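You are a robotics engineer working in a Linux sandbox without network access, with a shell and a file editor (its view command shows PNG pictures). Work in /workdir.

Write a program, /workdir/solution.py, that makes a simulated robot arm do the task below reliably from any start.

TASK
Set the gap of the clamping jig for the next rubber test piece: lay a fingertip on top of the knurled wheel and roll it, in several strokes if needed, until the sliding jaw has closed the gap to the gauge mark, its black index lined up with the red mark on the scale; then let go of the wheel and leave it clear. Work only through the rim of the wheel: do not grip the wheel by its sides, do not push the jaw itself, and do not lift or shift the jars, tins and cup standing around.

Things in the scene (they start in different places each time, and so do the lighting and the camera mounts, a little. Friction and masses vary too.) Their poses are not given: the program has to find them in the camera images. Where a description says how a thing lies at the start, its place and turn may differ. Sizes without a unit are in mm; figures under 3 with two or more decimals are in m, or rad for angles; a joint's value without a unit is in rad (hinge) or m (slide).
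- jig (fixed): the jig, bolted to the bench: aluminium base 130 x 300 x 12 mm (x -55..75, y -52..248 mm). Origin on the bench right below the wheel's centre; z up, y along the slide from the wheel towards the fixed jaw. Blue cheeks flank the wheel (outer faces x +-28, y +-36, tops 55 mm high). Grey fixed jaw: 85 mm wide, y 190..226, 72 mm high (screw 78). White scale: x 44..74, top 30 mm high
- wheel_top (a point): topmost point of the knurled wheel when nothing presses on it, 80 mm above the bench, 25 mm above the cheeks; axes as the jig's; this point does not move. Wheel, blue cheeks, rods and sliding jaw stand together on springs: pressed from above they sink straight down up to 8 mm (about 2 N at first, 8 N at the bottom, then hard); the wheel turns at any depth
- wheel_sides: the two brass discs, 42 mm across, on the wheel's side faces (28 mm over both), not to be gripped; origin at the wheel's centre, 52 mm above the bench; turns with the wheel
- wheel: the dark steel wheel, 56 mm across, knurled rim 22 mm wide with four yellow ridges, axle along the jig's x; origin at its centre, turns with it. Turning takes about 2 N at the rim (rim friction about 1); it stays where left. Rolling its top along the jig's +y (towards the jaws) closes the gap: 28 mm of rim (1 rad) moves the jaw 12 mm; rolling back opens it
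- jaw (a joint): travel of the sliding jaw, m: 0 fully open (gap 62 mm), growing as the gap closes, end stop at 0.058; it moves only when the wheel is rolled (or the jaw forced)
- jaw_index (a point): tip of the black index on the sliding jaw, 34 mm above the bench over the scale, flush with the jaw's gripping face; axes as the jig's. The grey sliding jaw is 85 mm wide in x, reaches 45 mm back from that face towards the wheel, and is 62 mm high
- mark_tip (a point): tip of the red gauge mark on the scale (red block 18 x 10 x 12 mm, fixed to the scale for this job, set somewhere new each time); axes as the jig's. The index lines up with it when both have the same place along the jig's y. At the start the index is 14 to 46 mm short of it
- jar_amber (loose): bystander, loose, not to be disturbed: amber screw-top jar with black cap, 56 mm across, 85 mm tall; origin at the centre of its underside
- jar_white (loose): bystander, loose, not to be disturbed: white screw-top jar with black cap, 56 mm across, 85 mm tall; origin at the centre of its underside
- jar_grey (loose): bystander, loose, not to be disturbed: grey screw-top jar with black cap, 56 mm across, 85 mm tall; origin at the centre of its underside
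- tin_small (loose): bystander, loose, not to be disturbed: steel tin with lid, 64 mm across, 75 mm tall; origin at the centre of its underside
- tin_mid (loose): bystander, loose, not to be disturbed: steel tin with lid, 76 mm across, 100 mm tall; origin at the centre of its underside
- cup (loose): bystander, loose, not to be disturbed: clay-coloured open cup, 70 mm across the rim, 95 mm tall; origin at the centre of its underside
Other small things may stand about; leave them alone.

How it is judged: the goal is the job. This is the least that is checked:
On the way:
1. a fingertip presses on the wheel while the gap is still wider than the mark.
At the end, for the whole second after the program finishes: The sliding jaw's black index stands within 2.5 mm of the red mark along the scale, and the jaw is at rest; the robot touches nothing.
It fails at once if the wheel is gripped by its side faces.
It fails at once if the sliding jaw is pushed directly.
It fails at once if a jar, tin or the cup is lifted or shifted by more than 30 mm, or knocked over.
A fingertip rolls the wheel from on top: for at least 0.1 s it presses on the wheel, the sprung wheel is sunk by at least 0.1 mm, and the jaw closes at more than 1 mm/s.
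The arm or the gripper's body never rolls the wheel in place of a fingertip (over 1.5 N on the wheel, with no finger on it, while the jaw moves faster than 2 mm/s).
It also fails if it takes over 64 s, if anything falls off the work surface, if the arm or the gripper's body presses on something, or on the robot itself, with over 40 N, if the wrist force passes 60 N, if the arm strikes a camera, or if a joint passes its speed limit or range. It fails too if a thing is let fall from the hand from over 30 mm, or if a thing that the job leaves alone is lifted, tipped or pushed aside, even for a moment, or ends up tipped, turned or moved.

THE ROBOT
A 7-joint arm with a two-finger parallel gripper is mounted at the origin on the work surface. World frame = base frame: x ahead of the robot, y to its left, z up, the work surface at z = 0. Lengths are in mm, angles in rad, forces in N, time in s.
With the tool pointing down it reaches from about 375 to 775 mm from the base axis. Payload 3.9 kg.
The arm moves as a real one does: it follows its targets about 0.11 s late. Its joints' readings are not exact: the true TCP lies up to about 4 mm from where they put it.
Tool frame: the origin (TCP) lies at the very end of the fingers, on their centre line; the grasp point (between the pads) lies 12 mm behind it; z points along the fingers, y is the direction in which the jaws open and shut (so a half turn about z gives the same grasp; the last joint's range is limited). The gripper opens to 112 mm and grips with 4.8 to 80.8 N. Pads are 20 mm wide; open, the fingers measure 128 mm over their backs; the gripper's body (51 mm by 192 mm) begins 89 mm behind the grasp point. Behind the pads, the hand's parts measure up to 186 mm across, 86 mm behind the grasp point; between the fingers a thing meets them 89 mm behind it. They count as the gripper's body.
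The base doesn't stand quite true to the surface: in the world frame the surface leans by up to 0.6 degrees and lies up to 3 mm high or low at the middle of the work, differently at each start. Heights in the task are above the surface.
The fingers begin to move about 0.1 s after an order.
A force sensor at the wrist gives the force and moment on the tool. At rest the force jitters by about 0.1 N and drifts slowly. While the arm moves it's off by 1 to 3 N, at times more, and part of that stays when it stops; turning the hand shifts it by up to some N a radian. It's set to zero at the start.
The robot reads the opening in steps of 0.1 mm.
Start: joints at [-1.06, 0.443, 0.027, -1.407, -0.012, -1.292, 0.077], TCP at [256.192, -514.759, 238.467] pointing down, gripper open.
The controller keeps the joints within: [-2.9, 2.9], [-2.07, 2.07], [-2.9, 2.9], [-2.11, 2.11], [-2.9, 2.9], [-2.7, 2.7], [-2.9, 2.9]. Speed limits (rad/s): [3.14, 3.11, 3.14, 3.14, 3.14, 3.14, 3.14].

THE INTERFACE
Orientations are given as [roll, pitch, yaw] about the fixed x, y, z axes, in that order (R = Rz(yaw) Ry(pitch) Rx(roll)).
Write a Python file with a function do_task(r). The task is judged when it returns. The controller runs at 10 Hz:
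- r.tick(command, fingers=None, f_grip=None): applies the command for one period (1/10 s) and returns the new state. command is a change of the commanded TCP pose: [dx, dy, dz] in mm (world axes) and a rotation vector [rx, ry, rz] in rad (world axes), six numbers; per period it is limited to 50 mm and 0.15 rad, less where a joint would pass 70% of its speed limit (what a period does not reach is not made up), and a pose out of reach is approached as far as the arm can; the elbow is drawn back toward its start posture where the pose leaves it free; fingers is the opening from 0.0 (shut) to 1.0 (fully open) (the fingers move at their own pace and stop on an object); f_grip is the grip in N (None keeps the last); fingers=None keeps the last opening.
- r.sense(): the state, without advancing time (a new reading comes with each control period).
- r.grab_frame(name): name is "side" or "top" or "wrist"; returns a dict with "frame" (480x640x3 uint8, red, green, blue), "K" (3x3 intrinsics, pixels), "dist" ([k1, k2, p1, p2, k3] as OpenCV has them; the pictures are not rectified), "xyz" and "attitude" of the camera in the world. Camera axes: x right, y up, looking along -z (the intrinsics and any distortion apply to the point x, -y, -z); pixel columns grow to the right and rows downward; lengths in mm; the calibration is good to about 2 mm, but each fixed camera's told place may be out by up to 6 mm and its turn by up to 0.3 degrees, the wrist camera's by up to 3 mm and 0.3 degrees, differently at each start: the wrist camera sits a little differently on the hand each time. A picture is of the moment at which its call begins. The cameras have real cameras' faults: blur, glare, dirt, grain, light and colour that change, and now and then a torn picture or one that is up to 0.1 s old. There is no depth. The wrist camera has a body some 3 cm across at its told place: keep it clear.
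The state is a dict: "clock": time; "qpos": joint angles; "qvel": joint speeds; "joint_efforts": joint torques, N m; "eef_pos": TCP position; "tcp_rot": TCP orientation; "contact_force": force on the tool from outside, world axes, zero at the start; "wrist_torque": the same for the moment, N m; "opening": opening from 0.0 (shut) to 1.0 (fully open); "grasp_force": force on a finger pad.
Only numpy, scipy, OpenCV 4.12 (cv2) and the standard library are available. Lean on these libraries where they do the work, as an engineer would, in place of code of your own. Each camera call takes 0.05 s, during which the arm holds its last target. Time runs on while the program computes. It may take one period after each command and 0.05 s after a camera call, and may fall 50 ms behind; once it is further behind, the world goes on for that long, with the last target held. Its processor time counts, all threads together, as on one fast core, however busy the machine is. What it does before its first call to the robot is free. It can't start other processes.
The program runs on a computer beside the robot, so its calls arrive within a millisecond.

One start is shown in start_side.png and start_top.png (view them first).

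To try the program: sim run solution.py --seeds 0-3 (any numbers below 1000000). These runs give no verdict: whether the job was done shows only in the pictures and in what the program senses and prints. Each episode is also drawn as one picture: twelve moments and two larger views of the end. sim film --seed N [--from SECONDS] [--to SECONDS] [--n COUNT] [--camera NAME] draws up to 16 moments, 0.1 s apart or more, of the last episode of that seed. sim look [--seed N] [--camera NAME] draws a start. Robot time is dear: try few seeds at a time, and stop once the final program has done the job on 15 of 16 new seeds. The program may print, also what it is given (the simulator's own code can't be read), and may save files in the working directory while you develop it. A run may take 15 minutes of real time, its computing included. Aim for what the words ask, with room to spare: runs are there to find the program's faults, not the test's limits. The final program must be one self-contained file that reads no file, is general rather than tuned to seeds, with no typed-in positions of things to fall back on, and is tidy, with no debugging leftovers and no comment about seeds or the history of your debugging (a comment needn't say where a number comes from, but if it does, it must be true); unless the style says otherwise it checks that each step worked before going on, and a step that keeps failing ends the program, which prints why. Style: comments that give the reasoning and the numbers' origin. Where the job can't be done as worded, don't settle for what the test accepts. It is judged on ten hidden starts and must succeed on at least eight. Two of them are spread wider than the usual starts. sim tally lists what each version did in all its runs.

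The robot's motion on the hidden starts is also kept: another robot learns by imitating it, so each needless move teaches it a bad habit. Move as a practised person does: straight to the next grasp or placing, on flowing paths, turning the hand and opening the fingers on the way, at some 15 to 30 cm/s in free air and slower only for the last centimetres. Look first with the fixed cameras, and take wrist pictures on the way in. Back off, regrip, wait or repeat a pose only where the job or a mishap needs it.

View /workdir/start_side.png

View /workdir/start_top.png

```bash
cd /workdir; ls -la; sim --help; nproc; python3 -c "import cv2,scipy;print(cv2.__version__,scipy.__version__)"
```

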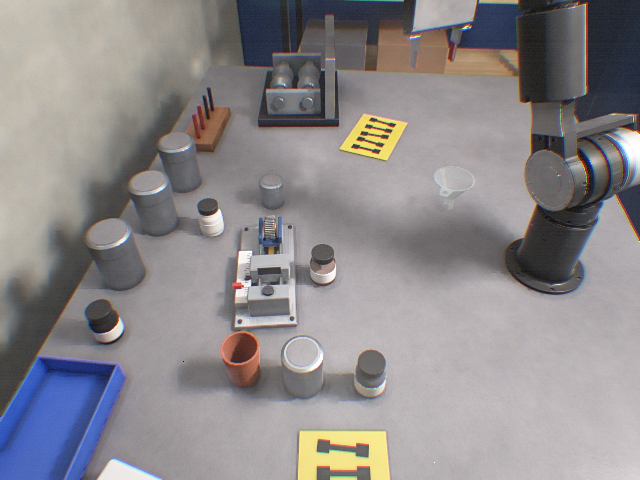

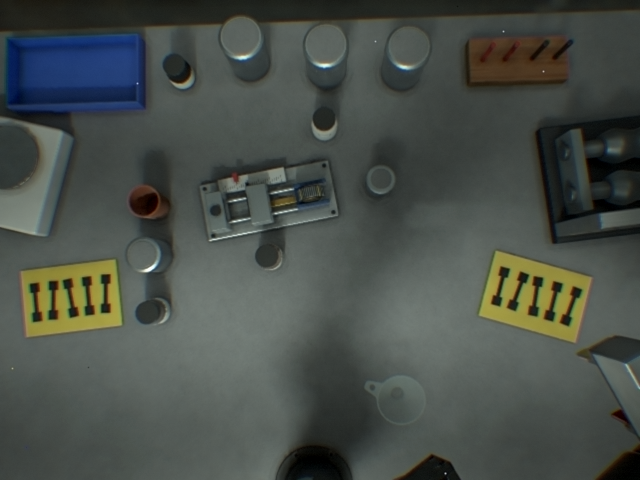

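```text
total 776
drwxr-xr-x  3 agent agent   4096 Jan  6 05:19 .
drwxr-xr-x 23 root  root    4096 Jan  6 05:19 ..
drwxr-xr-x  2 agent agent   4096 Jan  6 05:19 pics
-rw-r--r--  1 agent agent 460057 Jan  1  1970 start_side.png
-rw-r--r--  1 agent agent 316615 Jan  1  1970 start_top.png
usage: sim [-h] {run,look,film,tally} ...

positional arguments:
  {run,look,film,tally}

options:
  -h, --help            show this help message and exit
4
4.12.0 1.16.1
```

```bash
cd /workdir; ls pics; for c in run look film tally; do sim $c --help; done; for s in 1 2 3 4 5 6; do sim look --seed $s --camera top; done; sim look --seed 1 --camera wrist; ls pics
```

```text
usage: sim run [-h] [--seeds SEEDS] [--film] program

positional arguments:
  program

options:
  -h, --help     show this help message and exit
  --seeds SEEDS
  --film
usage: sim look [-h] [--seed SEED] [--camera CAMERA]

options:
  -h, --help       show this help message and exit
  --seed SEED
  --camera CAMERA
usage: sim film [-h] [--seed SEED] [--from START] [--to STOP] [--n N]
                [--camera CAMERA]

options:
  -h, --help       show this help message and exit
  --seed SEED
  --from START
  --to STOP
  --n N
  --camera CAMERA
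usage: sim tally [-h] [program]

positional arguments:
  program

options:
  -h, --help  show this help message and exit
picture: /workdir/pics/look_1.png
picture: /workdir/pics/look_2.png
picture: /workdir/pics/look_3.png
picture: /workdir/pics/look_4.png
picture: /workdir/pics/look_5.png
picture: /workdir/pics/look_6.png
picture: /workdir/pics/look_7.png
look_1.png
look_2.png
look_3.png
look_4.png
look_5.png
look_6.png
look_7.png
```

```bash
cd /workdir; python3 -c "
import cv2,numpy as np
I=[cv2.imread(f'pics/look_{i}.png') for i in range(1,8)]
print([i.shape for i in I])
I=[cv2.resize(i,(640,480)) for i in I]+[np.zeros((480,640,3),np.uint8)]*2
cv2.imwrite('m.png',np.vstack([np.hstack(I[k:k+3]) for k in (0,3,6)]))"
```

View /workdir/m.png

```text
[(480, 640, 3), (480, 640, 3), (480, 640, 3), (480, 640, 3), (480, 640, 3), (480, 640, 3), (480, 640, 3)]
```

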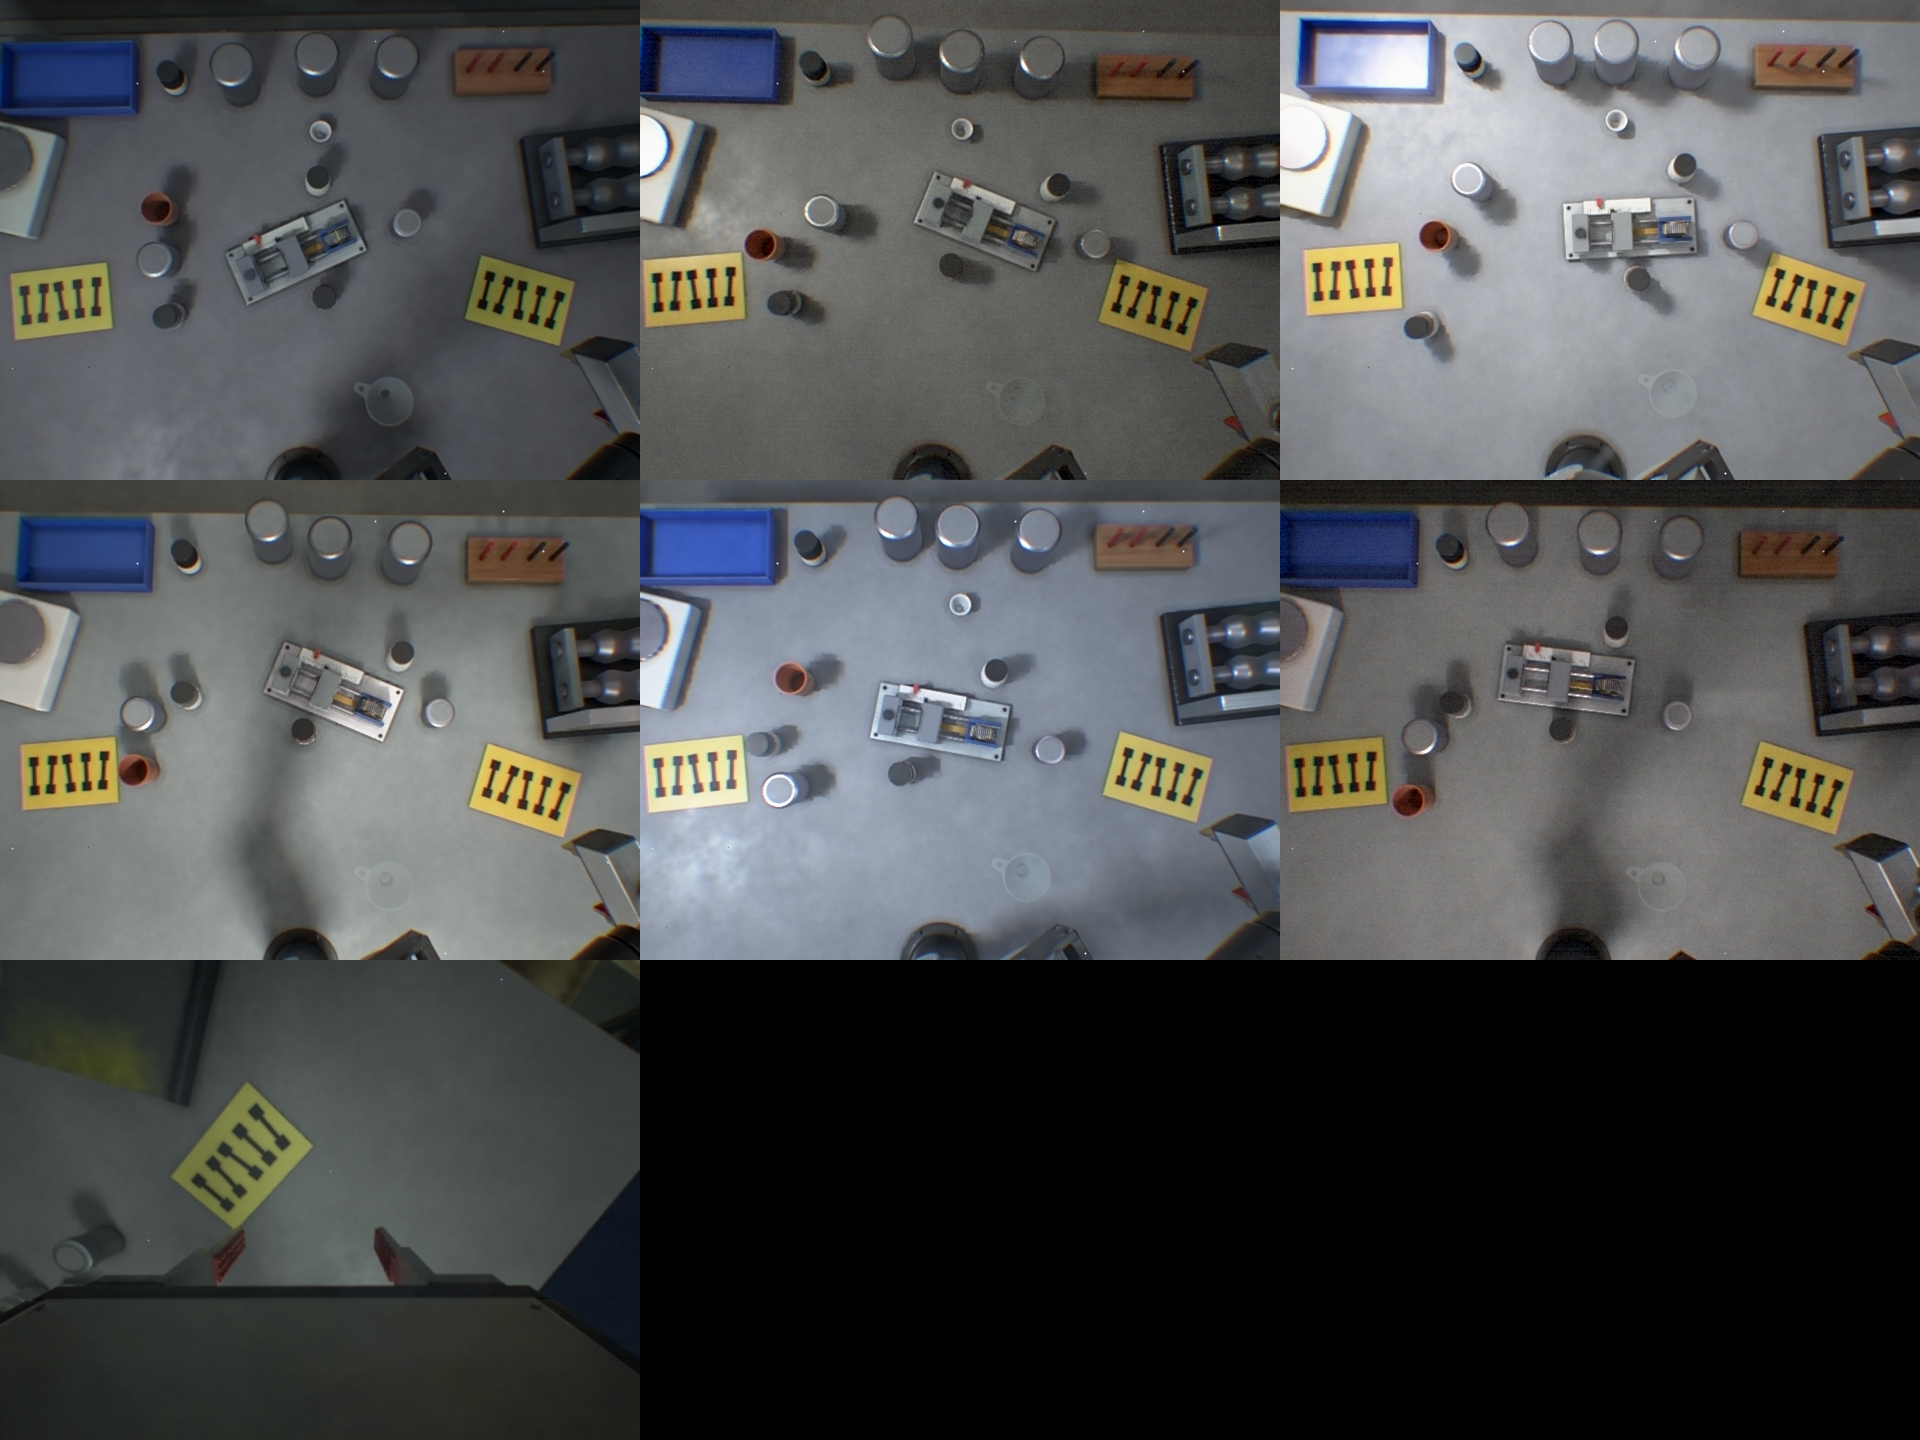

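```bash
cd /workdir; mkdir -p d; cat > cap.py <<'E'
import pickle, numpy as np, time, os
def do_task(r):
    s=r.sense(); print(s)
    F={n:r.grab_frame(n) for n in ('top','side','wrist')}
    for n,f in F.items(): print(n,{k:v for k,v in f.items() if k!='frame'})
    pickle.dump((s,F),open('d/start_%d.pkl'%time.time_ns(),'wb'))
E
sim run cap.py --seeds 1; ls d
```

```text
seed 1: ran (1.45 s)
  peaks (forces smoothed over 0.04 s; joint_speed as a share of its limit): {'wrist_N': 0.16, 'joint_speed': 0.0}
  printed:
    {'clock': 0.0, 'qpos': array([-1.06010334,  0.44353287,  0.02748159, -1.40804161, -0.01209515,
           -1.29159237,  0.07698814]), 'qvel': array([-6.11892893e-04, -3.24646606e-05,  9.48102448e-04,  4.34235486e-04,
            2.65819966e-04,  7.92498574e-04,  5.32657344e-04]), 'joint_efforts': array([ 2.16698803e-01, -4.07631007e+01, -1.34163715e+00,  1.78985789e+01,
           -6.85920767e-01,  3.35705400e-02,  1.53853487e-02]), 'eef_pos': array([ 256.0812849 , -514.41336635,  237.82000319]), 'tcp_rot': array([-3.14153143e+00,  1.41669849e-03, -1.10891783e+00]), 'contact_force': array([0., 0., 0.]), 'wrist_torque': array([ 0.00509589, -0.01165915,  0.00344948]), 'grasp_force': 0.0, 'opening': 1.0005173951828725}
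    top {'K': array([[539.6,   0. , 319.5],
           [  0. , 539.6, 239.5],
           [  0. ,   0. ,   1. ]]), 'dist': array([0., 0., 0., 0., 0.]), 'xyz': array([ 442.07952649,  -39.42194609, 1234.49841019]), 'attitude': array([ 0.0810906 ,  0.00178807, -1.59093976])}
    side {'K': array([[489.59,   0.  , 316.41],
           [  0.  , 489.59, 217.19],
           [  0.  ,   0.  ,   1.  ]]), 'dist': array([0., 0., 0., 0., 0.]), 'xyz': array([422.73899459, 797.82984513, 865.01819852]), 'attitude': array([ 0.81923041,  0.00740562, -3.01229504])}
    wrist {'K': array([[233.65799012,   0.        , 323.79390445],
           [  0.        , 233.14398682, 243.96787479],
           [  0.        ,   0.        ,   1.        ]]), 'dist': array([0., 0., 0., 0., 0.]), 'xyz': array([ 283.73404189, -590.8501548 ,  428.5850631 ]), 'attitude': array([-2.60765652e-01,  2.79694140e-04, -2.68032755e+00])}
1 run
start_1799212893478380865.pkl
```

```bash
cd /workdir; python3 -c "
import cv2,numpy as np
C=[(295,250),(345,220),(350,230),(335,210),(300,240),(285,200)]
I=[cv2.resize(cv2.imread(f'pics/look_{i+1}.png')[y-65:y+65,x-90:x+90],None,fx=4,fy=4,interpolation=cv2.INTER_CUBIC) for i,(x,y) in enumerate(C)]
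cv2.imwrite('m.png',np.vstack([np.hstack(I[k:k+2]) for k in (0,2,4)]))"
```

View /workdir/m.png

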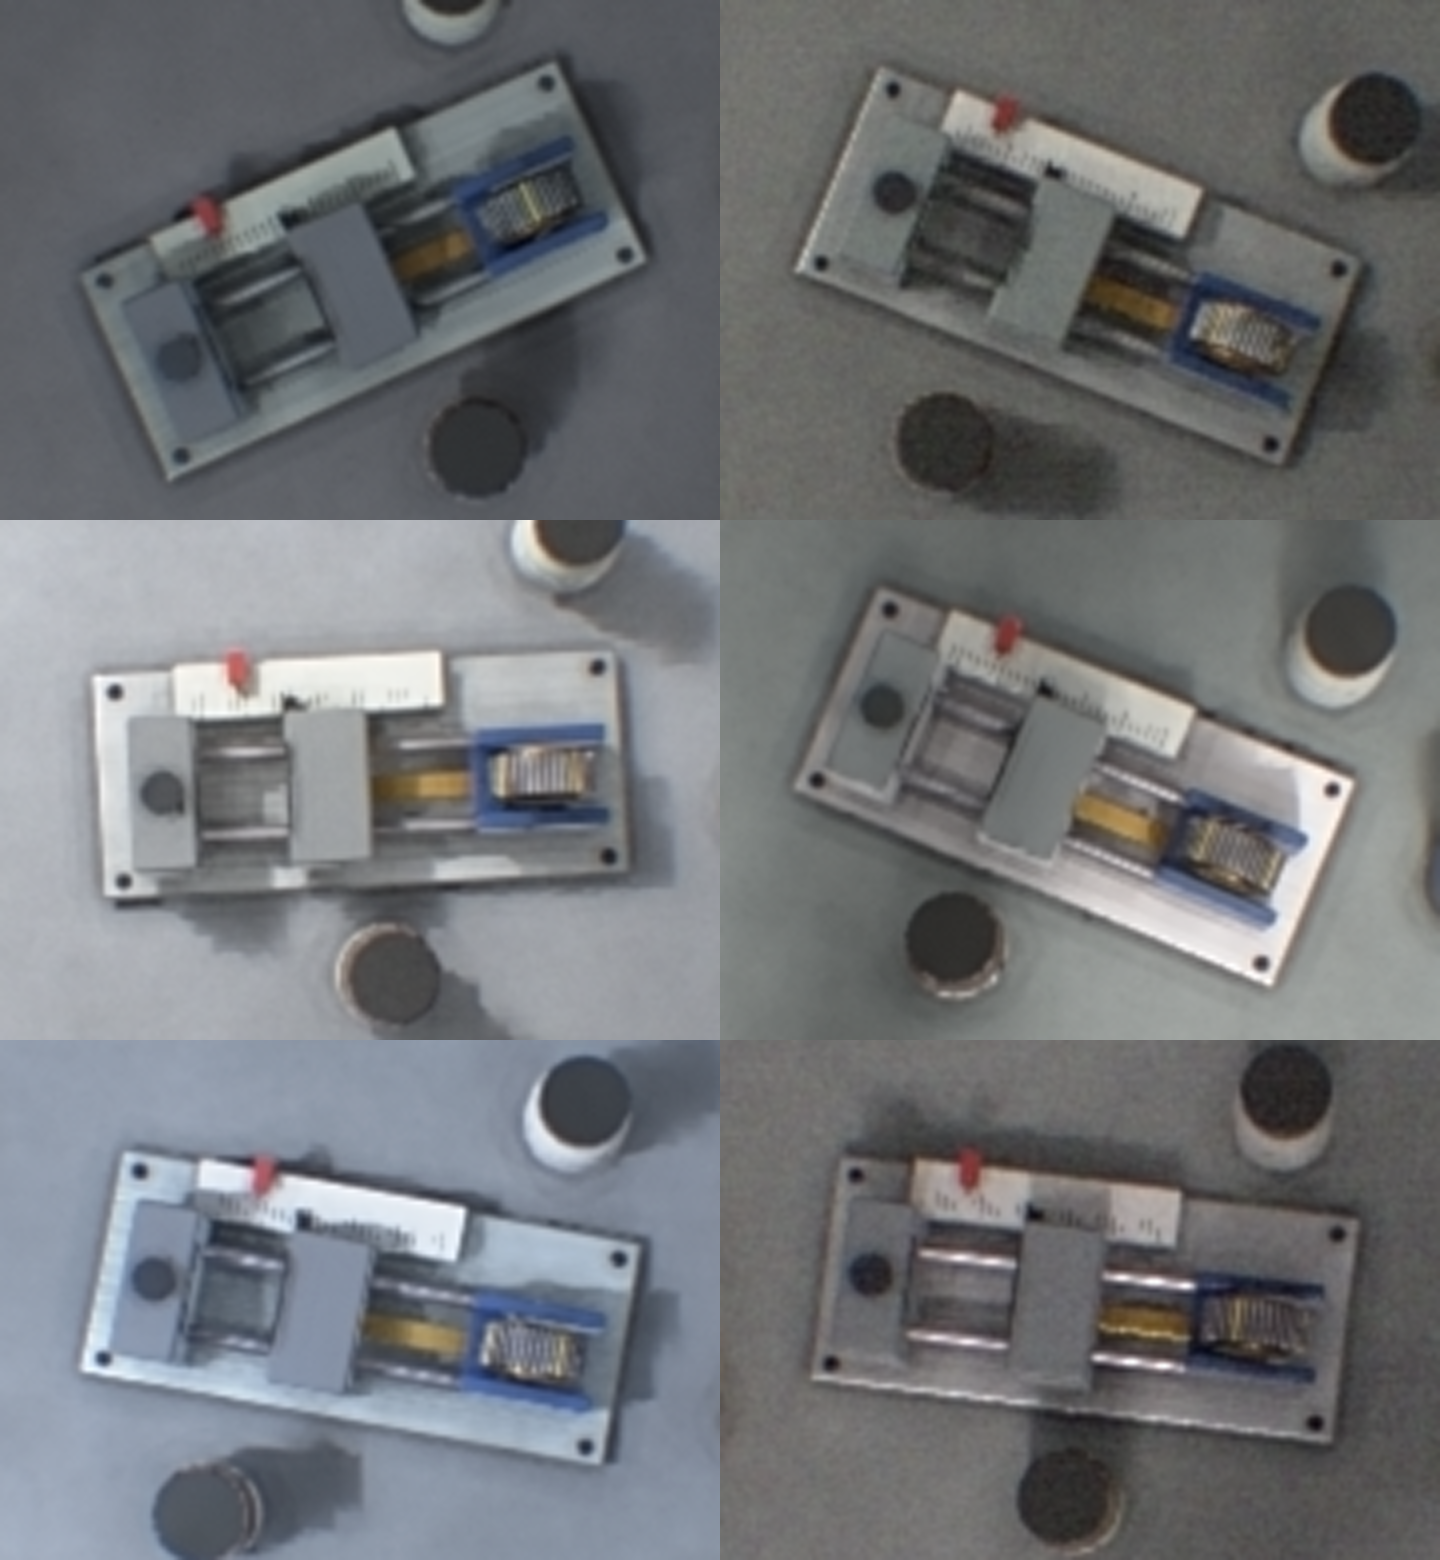

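```bash
cd /workdir; cat > cap.py <<'E'
import pickle, numpy as np, time, os
def do_task(r):
    s=r.sense()
    F={n:r.grab_frame(n) for n in ('top','side','wrist')}
    pickle.dump((s,F),open('d/start_%d.pkl'%time.time_ns(),'wb'))
E
cp d/start_*.pkl s1.pkl; sim run cap.py --seeds 2-12 | grep -c ran; cat > g.py <<'E'
import numpy as np,pickle,cv2
from scipy.spatial.transform import Rotation as Ro
def RR(f): return Ro.from_euler('xyz',f['attitude']).as_matrix()@np.diag([1,-1,-1])
def back(f,uv,z):
    d=RR(f)@np.linalg.solve(f['K'],[uv[0],uv[1],1]); return f['xyz']+d*(z-f['xyz'][2])/d[2]
E
python3 -c "
from g import *
s,F=pickle.load(open('s1.pkl','rb'));f=F['top']
P=np.array([back(f,(205+(u+.5)/4-.5,185+(v+.5)/4-.5),14) for u,v in [(545,82),(625,255),(181,455),(103,279)]]);print(P)
print(np.linalg.norm(P-np.roll(P,1,0),axis=1)); d=P[2]+P[3]-P[0]-P[1];print(np.arctan2(d[1],d[0])); print(back(f,(205+530/4,185+205/4),80))"
```

```text
11
[[ 618.95357691  -89.56809472   14.        ]
 [ 519.21717405 -132.56719266   14.        ]
 [ 411.59799331  120.05549452   14.        ]
 [ 511.5923676   163.2622906    14.        ]]
[274.68096586 108.61064625 274.59080491 108.92980363]
1.9729398107797702
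[542.14376479 -78.03645637  80.        ]
```

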